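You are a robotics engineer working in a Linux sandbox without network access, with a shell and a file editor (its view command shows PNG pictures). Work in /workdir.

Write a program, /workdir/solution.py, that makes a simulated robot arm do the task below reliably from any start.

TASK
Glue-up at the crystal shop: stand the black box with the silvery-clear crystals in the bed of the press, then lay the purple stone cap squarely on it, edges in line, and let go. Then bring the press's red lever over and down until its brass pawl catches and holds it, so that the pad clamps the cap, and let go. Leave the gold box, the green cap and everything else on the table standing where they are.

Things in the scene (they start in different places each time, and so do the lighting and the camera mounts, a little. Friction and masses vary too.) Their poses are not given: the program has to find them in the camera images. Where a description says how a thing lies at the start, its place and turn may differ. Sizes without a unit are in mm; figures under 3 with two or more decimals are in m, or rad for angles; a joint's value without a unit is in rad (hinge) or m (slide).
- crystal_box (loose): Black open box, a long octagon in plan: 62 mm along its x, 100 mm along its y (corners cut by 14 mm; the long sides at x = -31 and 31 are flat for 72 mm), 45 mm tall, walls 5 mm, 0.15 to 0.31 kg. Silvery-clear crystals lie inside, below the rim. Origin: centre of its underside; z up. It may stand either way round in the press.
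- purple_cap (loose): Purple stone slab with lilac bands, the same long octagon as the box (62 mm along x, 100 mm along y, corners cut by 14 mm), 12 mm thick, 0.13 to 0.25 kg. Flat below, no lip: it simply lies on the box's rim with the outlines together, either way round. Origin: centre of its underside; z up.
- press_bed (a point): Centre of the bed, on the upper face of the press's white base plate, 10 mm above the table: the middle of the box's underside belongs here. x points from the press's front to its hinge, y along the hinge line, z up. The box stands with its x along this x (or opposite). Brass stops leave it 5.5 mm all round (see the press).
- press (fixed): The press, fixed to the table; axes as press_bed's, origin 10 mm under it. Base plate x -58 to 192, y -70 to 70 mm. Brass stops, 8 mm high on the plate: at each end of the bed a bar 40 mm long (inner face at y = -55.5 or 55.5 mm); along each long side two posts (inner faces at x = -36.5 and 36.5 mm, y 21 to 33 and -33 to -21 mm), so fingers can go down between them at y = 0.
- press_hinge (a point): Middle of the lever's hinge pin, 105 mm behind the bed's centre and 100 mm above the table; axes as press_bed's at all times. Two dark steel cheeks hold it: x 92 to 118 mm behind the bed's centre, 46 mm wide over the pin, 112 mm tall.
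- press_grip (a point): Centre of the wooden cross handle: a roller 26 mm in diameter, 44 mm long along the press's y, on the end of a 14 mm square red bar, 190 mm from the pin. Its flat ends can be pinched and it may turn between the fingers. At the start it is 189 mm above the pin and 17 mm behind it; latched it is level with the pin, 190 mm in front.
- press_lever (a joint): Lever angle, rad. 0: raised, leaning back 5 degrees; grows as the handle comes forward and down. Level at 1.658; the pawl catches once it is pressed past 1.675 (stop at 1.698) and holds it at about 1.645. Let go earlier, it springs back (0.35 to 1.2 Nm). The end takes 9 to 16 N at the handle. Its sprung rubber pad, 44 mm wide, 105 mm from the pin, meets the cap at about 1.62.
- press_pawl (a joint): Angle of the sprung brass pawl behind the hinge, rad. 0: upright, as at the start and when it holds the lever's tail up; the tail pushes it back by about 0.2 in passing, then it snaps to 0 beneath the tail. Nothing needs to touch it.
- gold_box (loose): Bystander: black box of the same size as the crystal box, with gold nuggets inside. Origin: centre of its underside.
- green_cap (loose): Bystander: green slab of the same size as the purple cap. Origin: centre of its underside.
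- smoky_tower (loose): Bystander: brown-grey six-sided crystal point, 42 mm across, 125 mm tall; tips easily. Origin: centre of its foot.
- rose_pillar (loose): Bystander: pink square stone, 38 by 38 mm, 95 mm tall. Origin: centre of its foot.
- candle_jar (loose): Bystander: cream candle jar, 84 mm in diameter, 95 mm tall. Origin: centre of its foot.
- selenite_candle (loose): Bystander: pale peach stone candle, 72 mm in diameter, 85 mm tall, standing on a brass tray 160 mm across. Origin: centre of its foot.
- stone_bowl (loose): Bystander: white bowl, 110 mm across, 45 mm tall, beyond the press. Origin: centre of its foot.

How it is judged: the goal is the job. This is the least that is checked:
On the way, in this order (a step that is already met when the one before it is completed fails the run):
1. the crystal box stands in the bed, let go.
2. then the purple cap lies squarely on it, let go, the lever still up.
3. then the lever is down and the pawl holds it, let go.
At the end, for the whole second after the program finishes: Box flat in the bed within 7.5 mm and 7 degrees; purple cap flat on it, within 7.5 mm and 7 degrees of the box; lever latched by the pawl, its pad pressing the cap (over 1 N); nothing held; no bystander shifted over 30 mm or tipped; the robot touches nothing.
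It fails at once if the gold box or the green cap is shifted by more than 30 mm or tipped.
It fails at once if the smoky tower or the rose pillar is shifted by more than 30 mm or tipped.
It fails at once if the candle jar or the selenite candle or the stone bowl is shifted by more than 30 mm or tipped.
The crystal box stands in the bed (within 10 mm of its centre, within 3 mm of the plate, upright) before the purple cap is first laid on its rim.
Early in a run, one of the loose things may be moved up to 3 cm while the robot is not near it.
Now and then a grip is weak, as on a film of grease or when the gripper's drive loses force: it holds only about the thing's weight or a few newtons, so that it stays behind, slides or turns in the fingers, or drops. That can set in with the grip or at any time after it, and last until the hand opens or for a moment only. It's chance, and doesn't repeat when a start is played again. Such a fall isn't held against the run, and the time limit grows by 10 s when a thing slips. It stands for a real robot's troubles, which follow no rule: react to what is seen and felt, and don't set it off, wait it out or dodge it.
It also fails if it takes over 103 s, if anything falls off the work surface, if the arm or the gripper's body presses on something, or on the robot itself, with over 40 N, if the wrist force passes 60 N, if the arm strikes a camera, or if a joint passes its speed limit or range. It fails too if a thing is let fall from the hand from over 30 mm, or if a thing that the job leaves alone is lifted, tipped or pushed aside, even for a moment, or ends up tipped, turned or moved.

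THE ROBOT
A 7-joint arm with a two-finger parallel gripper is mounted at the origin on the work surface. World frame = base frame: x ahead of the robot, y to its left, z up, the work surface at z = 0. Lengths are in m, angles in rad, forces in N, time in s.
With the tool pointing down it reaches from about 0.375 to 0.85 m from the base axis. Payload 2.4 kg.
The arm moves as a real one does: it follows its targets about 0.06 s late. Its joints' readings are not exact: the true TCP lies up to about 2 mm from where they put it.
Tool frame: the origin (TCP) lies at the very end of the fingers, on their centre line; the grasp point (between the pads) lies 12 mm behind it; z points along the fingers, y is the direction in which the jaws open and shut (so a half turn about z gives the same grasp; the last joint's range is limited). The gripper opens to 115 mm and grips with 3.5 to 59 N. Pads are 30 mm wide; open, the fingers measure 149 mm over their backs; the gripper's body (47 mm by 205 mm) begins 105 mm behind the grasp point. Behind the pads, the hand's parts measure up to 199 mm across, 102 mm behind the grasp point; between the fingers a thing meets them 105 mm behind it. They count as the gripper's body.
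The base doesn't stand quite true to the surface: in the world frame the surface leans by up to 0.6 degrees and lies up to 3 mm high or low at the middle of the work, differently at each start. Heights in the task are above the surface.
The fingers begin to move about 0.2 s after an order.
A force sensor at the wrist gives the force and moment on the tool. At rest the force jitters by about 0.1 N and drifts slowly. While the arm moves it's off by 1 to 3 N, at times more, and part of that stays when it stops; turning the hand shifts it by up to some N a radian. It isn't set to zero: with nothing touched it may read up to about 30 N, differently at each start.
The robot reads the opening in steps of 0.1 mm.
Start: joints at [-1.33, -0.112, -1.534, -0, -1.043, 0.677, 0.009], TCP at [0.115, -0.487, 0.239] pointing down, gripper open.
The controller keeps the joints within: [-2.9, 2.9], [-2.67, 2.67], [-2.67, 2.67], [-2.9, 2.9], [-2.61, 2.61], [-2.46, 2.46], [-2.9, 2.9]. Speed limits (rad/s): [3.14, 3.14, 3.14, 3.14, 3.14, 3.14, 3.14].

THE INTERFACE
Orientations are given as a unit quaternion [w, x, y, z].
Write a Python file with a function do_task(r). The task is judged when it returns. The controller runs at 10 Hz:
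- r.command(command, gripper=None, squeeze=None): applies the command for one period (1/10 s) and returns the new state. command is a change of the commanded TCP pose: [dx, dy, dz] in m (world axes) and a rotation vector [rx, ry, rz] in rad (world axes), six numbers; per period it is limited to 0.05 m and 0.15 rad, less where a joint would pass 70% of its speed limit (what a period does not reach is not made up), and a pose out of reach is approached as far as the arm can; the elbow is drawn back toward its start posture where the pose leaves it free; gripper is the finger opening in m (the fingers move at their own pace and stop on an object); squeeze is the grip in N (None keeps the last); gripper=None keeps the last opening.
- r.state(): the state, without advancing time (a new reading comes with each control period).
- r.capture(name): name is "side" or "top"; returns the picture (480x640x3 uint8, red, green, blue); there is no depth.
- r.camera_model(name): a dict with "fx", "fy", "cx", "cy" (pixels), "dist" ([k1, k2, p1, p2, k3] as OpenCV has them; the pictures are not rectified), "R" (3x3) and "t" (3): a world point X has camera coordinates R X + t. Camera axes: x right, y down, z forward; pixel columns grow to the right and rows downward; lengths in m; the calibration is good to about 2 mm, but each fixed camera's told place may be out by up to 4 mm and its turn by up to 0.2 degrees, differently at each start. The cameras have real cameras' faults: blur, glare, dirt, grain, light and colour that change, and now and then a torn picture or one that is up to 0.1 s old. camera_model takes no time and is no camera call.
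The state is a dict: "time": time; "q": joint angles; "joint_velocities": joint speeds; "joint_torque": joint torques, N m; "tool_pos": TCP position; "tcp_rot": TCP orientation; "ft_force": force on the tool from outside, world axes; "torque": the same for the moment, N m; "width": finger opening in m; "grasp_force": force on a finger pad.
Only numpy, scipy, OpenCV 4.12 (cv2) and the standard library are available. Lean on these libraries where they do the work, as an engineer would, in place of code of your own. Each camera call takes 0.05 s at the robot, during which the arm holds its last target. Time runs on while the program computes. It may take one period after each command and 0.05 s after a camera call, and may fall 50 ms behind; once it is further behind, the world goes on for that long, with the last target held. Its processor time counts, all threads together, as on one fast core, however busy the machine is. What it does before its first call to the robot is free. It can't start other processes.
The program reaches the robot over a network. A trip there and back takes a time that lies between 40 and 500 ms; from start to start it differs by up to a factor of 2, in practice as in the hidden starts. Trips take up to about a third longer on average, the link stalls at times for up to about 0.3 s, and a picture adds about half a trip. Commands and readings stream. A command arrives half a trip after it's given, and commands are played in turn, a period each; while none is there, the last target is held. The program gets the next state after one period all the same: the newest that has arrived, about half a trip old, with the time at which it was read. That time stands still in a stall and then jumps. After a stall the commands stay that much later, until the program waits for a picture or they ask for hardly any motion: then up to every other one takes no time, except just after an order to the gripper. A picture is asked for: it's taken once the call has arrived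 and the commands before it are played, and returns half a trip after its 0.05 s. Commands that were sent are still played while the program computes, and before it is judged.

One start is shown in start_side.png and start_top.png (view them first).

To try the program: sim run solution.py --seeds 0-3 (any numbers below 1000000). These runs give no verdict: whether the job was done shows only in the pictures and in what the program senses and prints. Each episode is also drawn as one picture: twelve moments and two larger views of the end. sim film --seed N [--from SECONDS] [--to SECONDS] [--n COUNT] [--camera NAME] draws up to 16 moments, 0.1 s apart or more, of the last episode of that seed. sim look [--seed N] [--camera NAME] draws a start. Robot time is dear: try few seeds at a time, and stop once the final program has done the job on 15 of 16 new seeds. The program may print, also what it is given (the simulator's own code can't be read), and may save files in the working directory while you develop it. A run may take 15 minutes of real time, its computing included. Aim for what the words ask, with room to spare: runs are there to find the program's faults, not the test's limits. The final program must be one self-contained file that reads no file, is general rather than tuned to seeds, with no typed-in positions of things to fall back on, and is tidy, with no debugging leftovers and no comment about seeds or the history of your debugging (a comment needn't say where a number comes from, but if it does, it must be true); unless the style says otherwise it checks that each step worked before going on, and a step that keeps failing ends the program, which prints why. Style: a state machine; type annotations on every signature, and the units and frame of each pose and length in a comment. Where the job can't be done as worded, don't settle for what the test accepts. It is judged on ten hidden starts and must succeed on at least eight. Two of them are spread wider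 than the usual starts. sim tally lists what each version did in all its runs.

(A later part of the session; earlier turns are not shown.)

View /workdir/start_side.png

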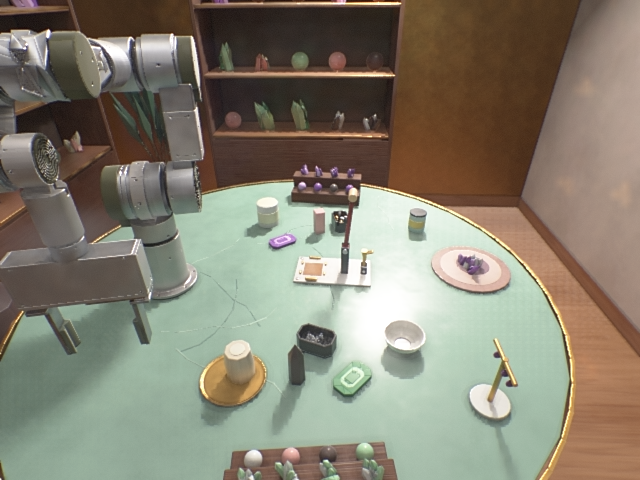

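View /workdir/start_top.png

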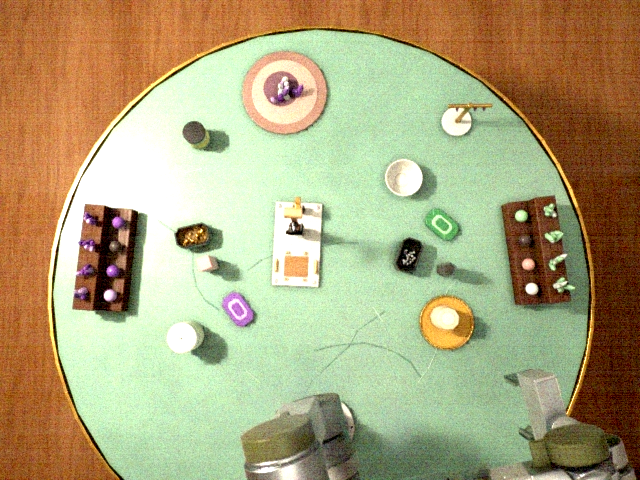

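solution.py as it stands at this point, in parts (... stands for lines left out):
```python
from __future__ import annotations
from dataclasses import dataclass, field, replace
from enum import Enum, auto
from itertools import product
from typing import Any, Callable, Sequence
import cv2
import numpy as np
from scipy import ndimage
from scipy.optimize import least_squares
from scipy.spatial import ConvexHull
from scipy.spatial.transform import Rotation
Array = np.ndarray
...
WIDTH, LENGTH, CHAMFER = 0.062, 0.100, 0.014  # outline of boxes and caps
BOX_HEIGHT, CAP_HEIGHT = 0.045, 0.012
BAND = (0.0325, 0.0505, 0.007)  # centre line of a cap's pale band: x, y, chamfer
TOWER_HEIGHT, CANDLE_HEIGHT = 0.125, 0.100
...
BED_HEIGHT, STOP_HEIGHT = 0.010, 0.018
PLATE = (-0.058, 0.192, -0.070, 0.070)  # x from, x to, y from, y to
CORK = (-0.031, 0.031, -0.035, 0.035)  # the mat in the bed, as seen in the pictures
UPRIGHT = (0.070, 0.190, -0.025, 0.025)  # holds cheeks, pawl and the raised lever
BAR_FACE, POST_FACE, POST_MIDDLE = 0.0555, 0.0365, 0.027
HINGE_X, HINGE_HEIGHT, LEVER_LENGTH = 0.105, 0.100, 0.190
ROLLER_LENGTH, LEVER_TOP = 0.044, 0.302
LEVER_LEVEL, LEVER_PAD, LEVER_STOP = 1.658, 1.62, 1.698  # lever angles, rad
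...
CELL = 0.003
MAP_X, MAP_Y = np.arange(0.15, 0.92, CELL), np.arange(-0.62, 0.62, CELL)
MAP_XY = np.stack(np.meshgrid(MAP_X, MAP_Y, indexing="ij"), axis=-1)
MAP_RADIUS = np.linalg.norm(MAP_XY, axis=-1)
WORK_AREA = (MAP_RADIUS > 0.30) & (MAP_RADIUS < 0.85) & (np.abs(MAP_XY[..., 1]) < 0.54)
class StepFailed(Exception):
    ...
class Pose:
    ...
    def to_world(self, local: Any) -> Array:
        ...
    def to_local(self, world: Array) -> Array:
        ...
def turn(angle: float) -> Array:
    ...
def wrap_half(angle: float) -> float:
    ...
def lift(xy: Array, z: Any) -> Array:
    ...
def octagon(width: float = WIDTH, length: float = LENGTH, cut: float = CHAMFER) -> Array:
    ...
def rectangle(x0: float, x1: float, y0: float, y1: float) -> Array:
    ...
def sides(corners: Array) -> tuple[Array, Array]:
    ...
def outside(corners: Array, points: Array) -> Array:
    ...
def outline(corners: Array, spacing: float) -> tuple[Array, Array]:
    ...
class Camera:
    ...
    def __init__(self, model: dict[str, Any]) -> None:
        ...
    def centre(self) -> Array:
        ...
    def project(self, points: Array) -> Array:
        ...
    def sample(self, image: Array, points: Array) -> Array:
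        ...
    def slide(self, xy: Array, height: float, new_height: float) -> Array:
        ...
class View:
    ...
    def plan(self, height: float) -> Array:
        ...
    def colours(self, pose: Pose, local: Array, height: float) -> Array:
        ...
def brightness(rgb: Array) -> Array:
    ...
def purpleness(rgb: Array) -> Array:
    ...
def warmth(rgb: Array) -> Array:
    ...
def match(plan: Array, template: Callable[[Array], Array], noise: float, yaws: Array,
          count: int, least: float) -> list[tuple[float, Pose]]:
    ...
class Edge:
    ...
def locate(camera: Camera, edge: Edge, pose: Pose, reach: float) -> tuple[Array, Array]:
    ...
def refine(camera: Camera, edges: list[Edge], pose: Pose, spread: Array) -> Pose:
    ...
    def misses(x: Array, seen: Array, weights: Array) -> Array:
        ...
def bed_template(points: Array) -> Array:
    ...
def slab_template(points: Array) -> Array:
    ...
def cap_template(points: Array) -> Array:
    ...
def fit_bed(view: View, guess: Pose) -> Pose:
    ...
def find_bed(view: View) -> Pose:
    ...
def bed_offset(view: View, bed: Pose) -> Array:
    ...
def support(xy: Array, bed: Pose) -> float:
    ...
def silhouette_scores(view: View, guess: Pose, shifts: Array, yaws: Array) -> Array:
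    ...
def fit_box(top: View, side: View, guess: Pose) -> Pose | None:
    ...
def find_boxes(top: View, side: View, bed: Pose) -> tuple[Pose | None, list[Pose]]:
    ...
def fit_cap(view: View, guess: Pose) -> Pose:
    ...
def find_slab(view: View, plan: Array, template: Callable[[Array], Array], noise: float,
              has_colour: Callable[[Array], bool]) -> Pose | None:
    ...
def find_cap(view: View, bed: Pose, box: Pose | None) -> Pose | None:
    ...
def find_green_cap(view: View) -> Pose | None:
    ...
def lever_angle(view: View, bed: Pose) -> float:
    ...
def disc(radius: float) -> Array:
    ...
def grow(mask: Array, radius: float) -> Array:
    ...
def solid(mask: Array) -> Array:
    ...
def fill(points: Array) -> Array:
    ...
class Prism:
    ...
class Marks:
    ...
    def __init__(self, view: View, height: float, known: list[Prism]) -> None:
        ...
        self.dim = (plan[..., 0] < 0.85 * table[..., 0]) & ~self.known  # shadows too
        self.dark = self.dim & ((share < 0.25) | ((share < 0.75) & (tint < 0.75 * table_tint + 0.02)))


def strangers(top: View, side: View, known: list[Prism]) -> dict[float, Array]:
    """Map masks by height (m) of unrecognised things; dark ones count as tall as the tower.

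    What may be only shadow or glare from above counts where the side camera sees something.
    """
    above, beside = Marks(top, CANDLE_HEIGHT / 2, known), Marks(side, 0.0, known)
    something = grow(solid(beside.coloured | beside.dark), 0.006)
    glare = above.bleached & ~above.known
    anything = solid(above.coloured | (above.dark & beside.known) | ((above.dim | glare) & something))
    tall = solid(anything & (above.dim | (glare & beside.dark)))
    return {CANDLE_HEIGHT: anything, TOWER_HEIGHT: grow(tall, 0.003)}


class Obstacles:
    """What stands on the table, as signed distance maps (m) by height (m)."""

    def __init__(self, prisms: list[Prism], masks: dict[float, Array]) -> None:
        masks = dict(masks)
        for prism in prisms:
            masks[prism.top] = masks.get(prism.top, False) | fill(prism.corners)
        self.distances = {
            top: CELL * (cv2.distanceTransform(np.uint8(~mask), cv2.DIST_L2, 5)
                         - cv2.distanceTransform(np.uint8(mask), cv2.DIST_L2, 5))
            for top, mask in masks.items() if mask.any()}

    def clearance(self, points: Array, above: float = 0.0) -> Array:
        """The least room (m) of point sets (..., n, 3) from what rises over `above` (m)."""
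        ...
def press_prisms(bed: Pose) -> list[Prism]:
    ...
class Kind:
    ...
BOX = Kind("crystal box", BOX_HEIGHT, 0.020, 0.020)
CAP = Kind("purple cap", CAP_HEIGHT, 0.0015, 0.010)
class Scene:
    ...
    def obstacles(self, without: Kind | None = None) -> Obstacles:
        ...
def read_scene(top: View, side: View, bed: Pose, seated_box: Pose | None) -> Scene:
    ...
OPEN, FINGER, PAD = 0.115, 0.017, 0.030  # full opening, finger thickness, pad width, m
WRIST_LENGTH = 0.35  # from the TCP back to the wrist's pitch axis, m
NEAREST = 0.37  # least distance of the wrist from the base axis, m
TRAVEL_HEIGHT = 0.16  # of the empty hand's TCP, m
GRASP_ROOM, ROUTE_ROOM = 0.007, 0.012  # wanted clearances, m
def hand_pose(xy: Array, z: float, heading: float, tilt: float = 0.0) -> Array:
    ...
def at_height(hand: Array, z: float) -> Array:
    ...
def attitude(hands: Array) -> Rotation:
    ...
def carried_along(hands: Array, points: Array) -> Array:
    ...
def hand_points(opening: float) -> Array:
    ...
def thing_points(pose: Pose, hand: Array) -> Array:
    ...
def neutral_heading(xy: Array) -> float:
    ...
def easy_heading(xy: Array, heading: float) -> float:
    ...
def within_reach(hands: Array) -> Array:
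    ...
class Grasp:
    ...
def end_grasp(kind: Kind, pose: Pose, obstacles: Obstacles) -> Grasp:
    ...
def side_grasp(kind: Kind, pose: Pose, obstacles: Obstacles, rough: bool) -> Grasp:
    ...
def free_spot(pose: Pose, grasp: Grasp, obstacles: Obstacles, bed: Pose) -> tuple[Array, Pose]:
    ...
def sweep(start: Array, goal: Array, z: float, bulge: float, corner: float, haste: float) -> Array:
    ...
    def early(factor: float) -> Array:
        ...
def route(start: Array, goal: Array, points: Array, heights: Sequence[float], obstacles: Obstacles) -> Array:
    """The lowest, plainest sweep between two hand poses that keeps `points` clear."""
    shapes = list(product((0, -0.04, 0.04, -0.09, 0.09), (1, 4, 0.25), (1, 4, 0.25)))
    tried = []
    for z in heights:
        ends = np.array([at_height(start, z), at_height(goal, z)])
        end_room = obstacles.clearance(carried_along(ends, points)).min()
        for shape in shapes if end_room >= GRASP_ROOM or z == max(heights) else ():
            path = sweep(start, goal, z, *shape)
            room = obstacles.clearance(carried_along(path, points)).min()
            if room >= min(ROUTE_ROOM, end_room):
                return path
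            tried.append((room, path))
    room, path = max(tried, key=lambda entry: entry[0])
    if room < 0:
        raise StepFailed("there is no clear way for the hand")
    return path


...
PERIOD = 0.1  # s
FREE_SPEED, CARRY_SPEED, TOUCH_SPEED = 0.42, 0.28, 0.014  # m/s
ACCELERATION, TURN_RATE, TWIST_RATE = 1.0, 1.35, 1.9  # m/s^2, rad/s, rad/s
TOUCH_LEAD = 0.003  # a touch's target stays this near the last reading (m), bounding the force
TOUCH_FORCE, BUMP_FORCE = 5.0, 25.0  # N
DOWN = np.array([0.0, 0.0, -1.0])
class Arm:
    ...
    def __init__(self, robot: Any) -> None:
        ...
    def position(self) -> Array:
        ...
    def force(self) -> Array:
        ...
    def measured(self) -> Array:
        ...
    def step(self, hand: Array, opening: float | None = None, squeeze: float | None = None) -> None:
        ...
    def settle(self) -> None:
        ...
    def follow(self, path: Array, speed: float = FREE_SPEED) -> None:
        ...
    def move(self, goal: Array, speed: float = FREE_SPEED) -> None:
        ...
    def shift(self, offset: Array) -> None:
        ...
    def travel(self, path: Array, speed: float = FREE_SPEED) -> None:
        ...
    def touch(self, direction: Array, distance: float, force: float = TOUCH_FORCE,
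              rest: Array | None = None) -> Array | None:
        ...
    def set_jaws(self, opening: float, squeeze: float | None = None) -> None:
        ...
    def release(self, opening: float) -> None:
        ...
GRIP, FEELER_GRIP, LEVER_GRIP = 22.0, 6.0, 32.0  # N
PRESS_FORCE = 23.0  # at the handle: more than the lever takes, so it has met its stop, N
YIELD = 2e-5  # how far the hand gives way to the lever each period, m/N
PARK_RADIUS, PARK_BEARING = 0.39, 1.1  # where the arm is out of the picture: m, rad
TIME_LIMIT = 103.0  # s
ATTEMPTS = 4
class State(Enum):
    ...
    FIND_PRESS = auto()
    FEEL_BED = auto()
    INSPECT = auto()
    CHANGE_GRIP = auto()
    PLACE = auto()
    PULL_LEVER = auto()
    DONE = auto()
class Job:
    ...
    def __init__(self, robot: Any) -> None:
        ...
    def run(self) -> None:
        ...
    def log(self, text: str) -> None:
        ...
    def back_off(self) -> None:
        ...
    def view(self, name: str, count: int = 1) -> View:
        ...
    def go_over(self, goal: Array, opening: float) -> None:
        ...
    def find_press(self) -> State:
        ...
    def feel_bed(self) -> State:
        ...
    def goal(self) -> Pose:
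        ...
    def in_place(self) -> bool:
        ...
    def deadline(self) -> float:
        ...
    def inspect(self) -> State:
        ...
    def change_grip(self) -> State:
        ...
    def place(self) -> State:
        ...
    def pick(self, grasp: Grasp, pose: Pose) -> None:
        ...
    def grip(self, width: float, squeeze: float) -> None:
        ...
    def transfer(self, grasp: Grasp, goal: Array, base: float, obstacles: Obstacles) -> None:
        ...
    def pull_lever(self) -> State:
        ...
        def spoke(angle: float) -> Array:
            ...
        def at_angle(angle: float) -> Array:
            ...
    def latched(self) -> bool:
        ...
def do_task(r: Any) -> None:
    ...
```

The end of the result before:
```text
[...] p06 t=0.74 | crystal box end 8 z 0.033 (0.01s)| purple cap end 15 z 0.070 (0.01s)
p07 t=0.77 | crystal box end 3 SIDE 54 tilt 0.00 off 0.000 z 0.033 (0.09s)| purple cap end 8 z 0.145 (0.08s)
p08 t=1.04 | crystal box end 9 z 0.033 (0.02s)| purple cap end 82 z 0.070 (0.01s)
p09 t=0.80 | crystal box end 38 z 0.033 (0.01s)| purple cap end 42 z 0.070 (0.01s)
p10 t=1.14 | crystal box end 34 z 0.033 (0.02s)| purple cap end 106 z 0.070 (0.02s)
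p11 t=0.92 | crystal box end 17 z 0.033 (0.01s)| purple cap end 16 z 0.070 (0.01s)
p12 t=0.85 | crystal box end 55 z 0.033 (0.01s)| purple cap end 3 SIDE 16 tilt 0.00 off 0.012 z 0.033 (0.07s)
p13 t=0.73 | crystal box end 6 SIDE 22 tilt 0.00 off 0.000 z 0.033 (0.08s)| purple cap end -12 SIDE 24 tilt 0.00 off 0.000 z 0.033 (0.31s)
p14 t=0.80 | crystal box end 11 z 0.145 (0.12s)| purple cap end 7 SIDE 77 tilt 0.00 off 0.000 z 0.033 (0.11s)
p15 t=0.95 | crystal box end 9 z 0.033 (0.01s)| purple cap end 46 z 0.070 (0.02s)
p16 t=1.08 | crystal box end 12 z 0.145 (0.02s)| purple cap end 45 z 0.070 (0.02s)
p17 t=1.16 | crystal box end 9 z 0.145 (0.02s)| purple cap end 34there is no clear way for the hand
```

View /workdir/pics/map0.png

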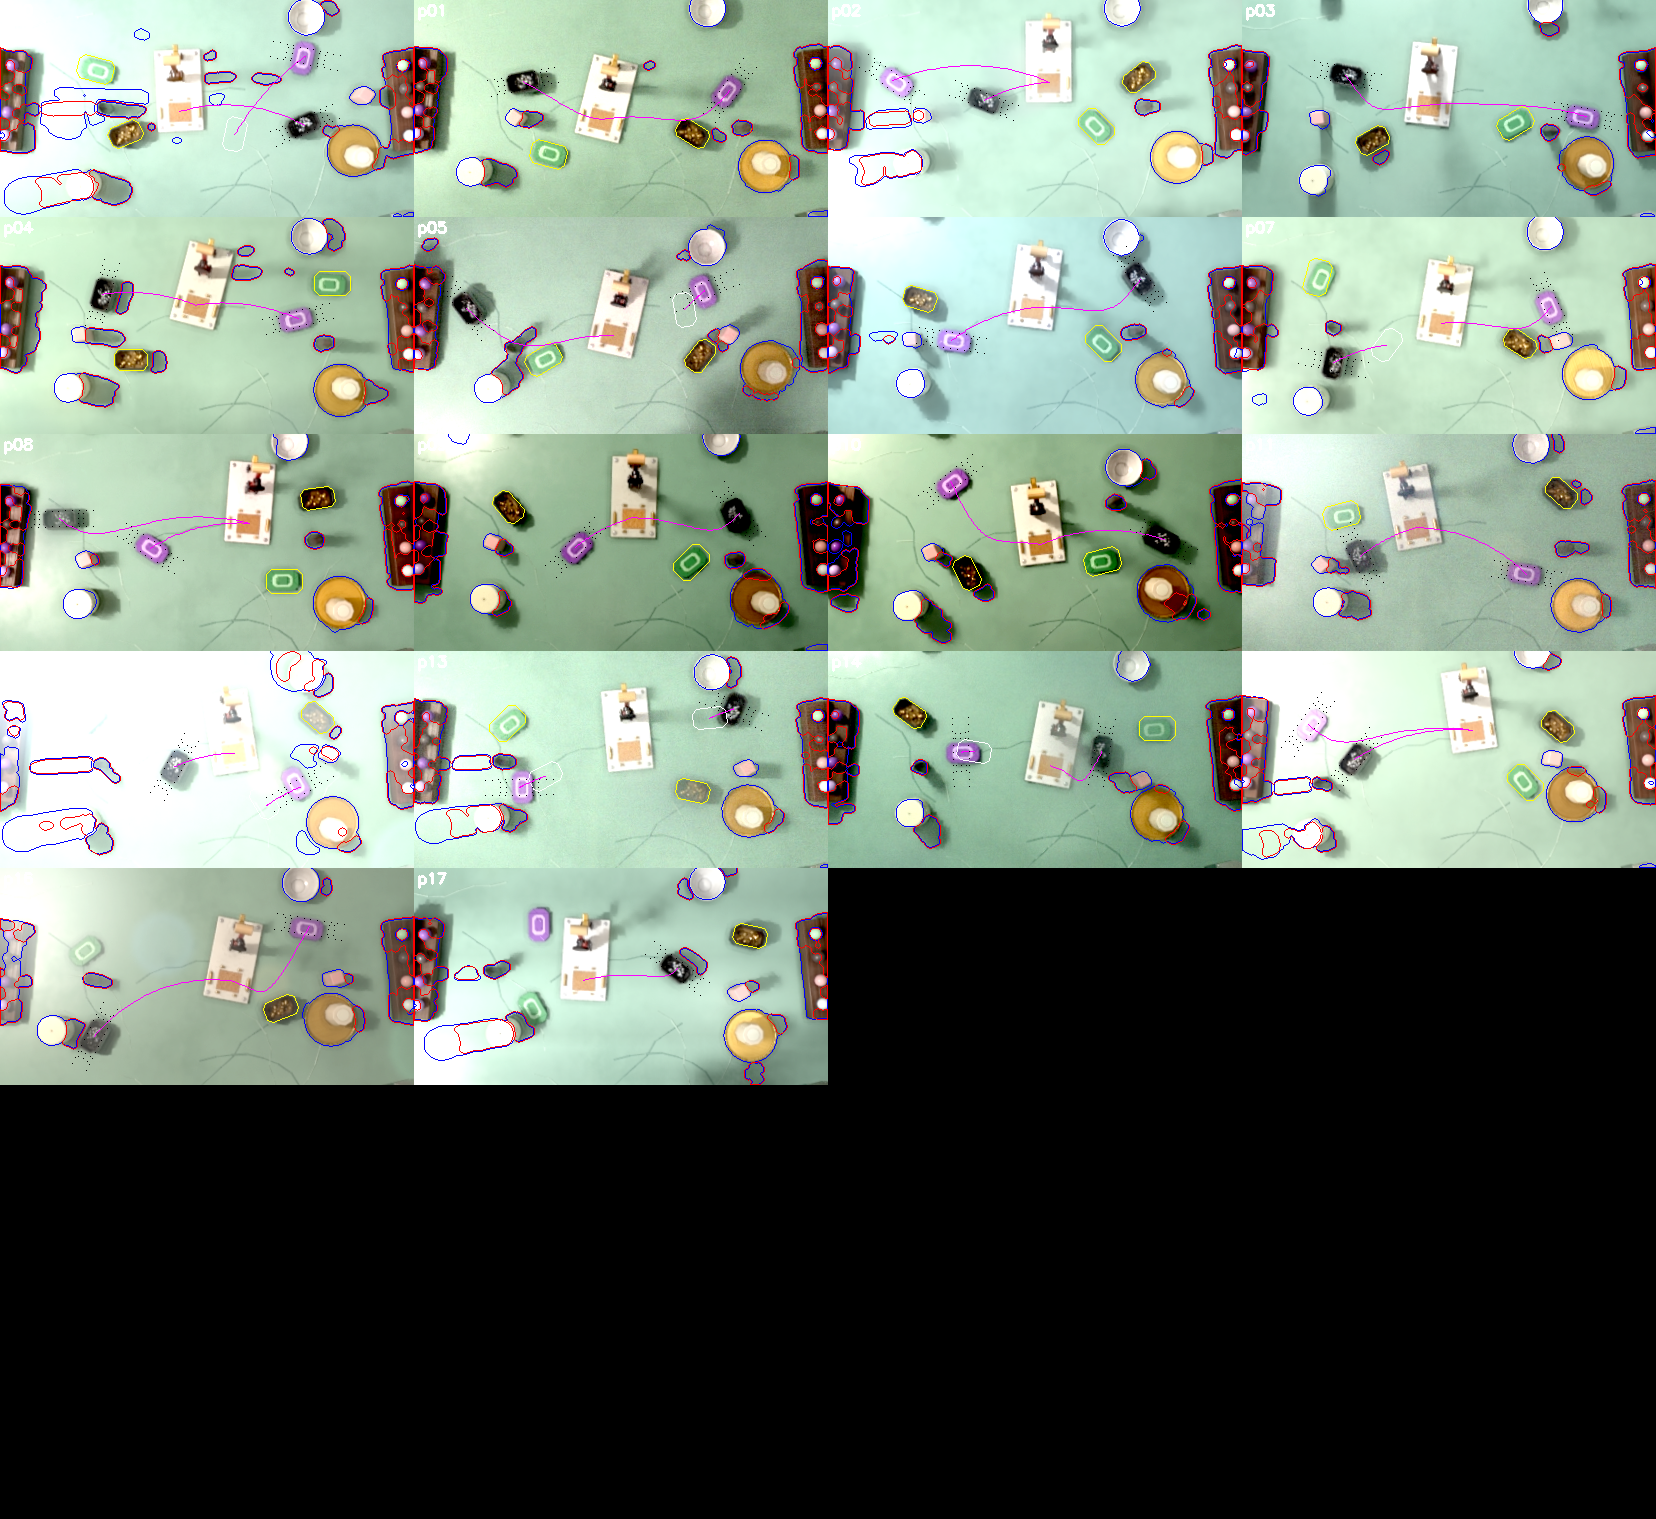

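```bash
cd /workdir; export OPENBLAS_NUM_THREADS=1 OPENCV_FOR_THREADS_NUM=1; python - <<'E'
s=open('solution.py').read()
a=s.index('    What may be only shadow or glare');b=s.index('class Obstacles')
s=s[:a]+'''    What may be only shadow or glare from above counts where the side camera sees
    something at several heights over it.
    """
    above = Marks(top, CANDLE_HEIGHT / 2, known)
    beside = [Marks(side, z, known) for z in (0.015, 0.04, 0.08)]

    def column(masks: list[Array]) -> Array:
        possible = [mask | marks.known for mask, marks in zip(masks, beside)]
        return grow(solid(np.all(possible, axis=0) & np.any(masks, axis=0)), 0.009)

    glare = above.bleached & ~above.known
    light = column([marks.coloured | marks.dark for marks in beside[:2]])
    dark = column([marks.dark for marks in beside])
    hidden = np.sum([marks.known for marks in beside], axis=0) > 1
    tall = solid(((above.dim | glare) & dark) | (above.dark & (above.coloured | hidden)))
    return {CANDLE_HEIGHT: solid(above.coloured | (glare & light)), TOWER_HEIGHT: grow(tall, 0.003)}


'''+s[b:]
a=s.index('def sweep');b=s.index('def route')
s=s[:a]+'''def sweep(start: Array, goal: Array, z: float, bulge: Array, haste: float) -> Array:
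    """Hand poses round the base at height z (m), pushed aside midway by `bulge` (world xy, m).

    With `haste` above 1 the hand turns early, below 1 late.
    """
    share = np.linspace(0, 1, 31)
    ends = [complex(*end[:2]) for end in (start, goal)]
    track = np.interp(share, [0, 1], np.abs(ends)) * np.exp(1j * np.interp(share, [0, 1], np.angle(ends)))
    track += complex(*bulge) * np.sin(np.pi * share)
    track *= np.maximum(1, min(NEAREST - 0.01, *np.abs(ends)) / np.abs(track))
    turned = haste * share / (1 + (haste - 1) * share)
    return np.column_stack([track.real, track.imag, np.full(len(share), z),
                            start[3:] + np.outer(turned, goal[3:] - start[3:])])


'''+s[b:]
s=s.replace("    shapes = list(product((0, -0.04, 0.04, -0.09, 0.09), (1, 4, 0.25), (1, 4, 0.25)))\n","""    bulges = [size * turn(angle)[0] for size in (0.03, 0.07, 0.12) for angle in np.arange(8) * np.pi / 4]
    shapes = list(product([np.zeros(2)] + bulges, (1, 3, 0.3)))
""")
open('solution.py','w').write(s)
E
python tm.py 50 | tail -32 | grep -E "way|MISS"; python tm.py 18
```

View /workdir/pics/map0.png

```text
p00 t=1.06 | crystal box end 9 z 0.033 (0.06s)| purple cap end -16 SIDE 38 tilt 0.00 off 0.000 z 0.033 (0.09s)
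p01 t=1.49 | crystal box end 49 z 0.145 (0.48s)| purple cap end 22 z 0.070 (0.08s)
p02 t=1.59 | crystal box end 48 z 0.033 (0.02s)| purple cap end 15 z 0.070 (0.03s)
p03 t=0.99 | crystal box end 94 z 0.033 (0.02s)| purple cap end 21 z 0.070 (0.02s)
p04 t=1.08 | crystal box end 9 z 0.145 (0.20s)| purple cap end 39 z 0.070 (0.01s)
p05 t=1.08 | crystal box end 9 z 0.033 (0.13s)| purple cap end 3 SIDE 37 tilt 0.00 off 0.000 z 0.033 (0.19s)
p06 t=1.25 | crystal box end 8 z 0.033 (0.04s)| purple cap end -12 SIDE 43 tilt 0.00 off 0.000 z 0.033 (0.17s)
p07 t=0.94 | crystal box end 3 SIDE 54 tilt 0.00 off 0.000 z 0.033 (0.09s)| purple cap end -6 SIDE 48 tilt 0.00 off 0.000 z 0.033 (0.13s)
p08 t=0.87 | crystal box end 9 z 0.033 (0.02s)| purple cap end 82 z 0.070 (0.01s)
p09 t=1.56 | crystal box end 36 z 0.033 (0.05s)| purple cap end 42 z 0.070 (0.02s)
p10 t=1.23 | crystal box end 36 z 0.033 (0.02s)| purple cap end 106 z 0.070 (0.13s)
p11 t=0.91 | crystal box end 9 z 0.145 (0.03s)| purple cap end 16 z 0.070 (0.02s)
p12 t=1.19 | crystal box end 55 z 0.033 (0.01s)| purple cap end 3 SIDE 16 tilt 0.00 off 0.012 z 0.033 (0.07s)
p13 t=1.29 | crystal box end 34 z 0.033 (0.08s)| purple cap end -22 SIDE 19 tilt 0.00 off 0.000 z 0.145 (0.13s)
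p14 t=1.31 | crystal box end 29 z 0.033 (0.05s)| purple cap end -3 SIDE 55 tilt 0.00 off 0.000 z 0.033 (0.10s)
p15 t=1.25 | crystal box end 7 SIDE 58 tilt 0.00 off 0.000 z 0.033 (0.09s)| purple cap end 46 z 0.070 (0.05s)
p16 t=1.20 | crystal box end 15 z 0.145 (0.01s)| purple cap end 45 z 0.070 (0.05s)
p17 t=0.84 | crystal box end 9 z 0.033 (0.02s)| purple cap end 34 z 0.145 (0.17s)
```

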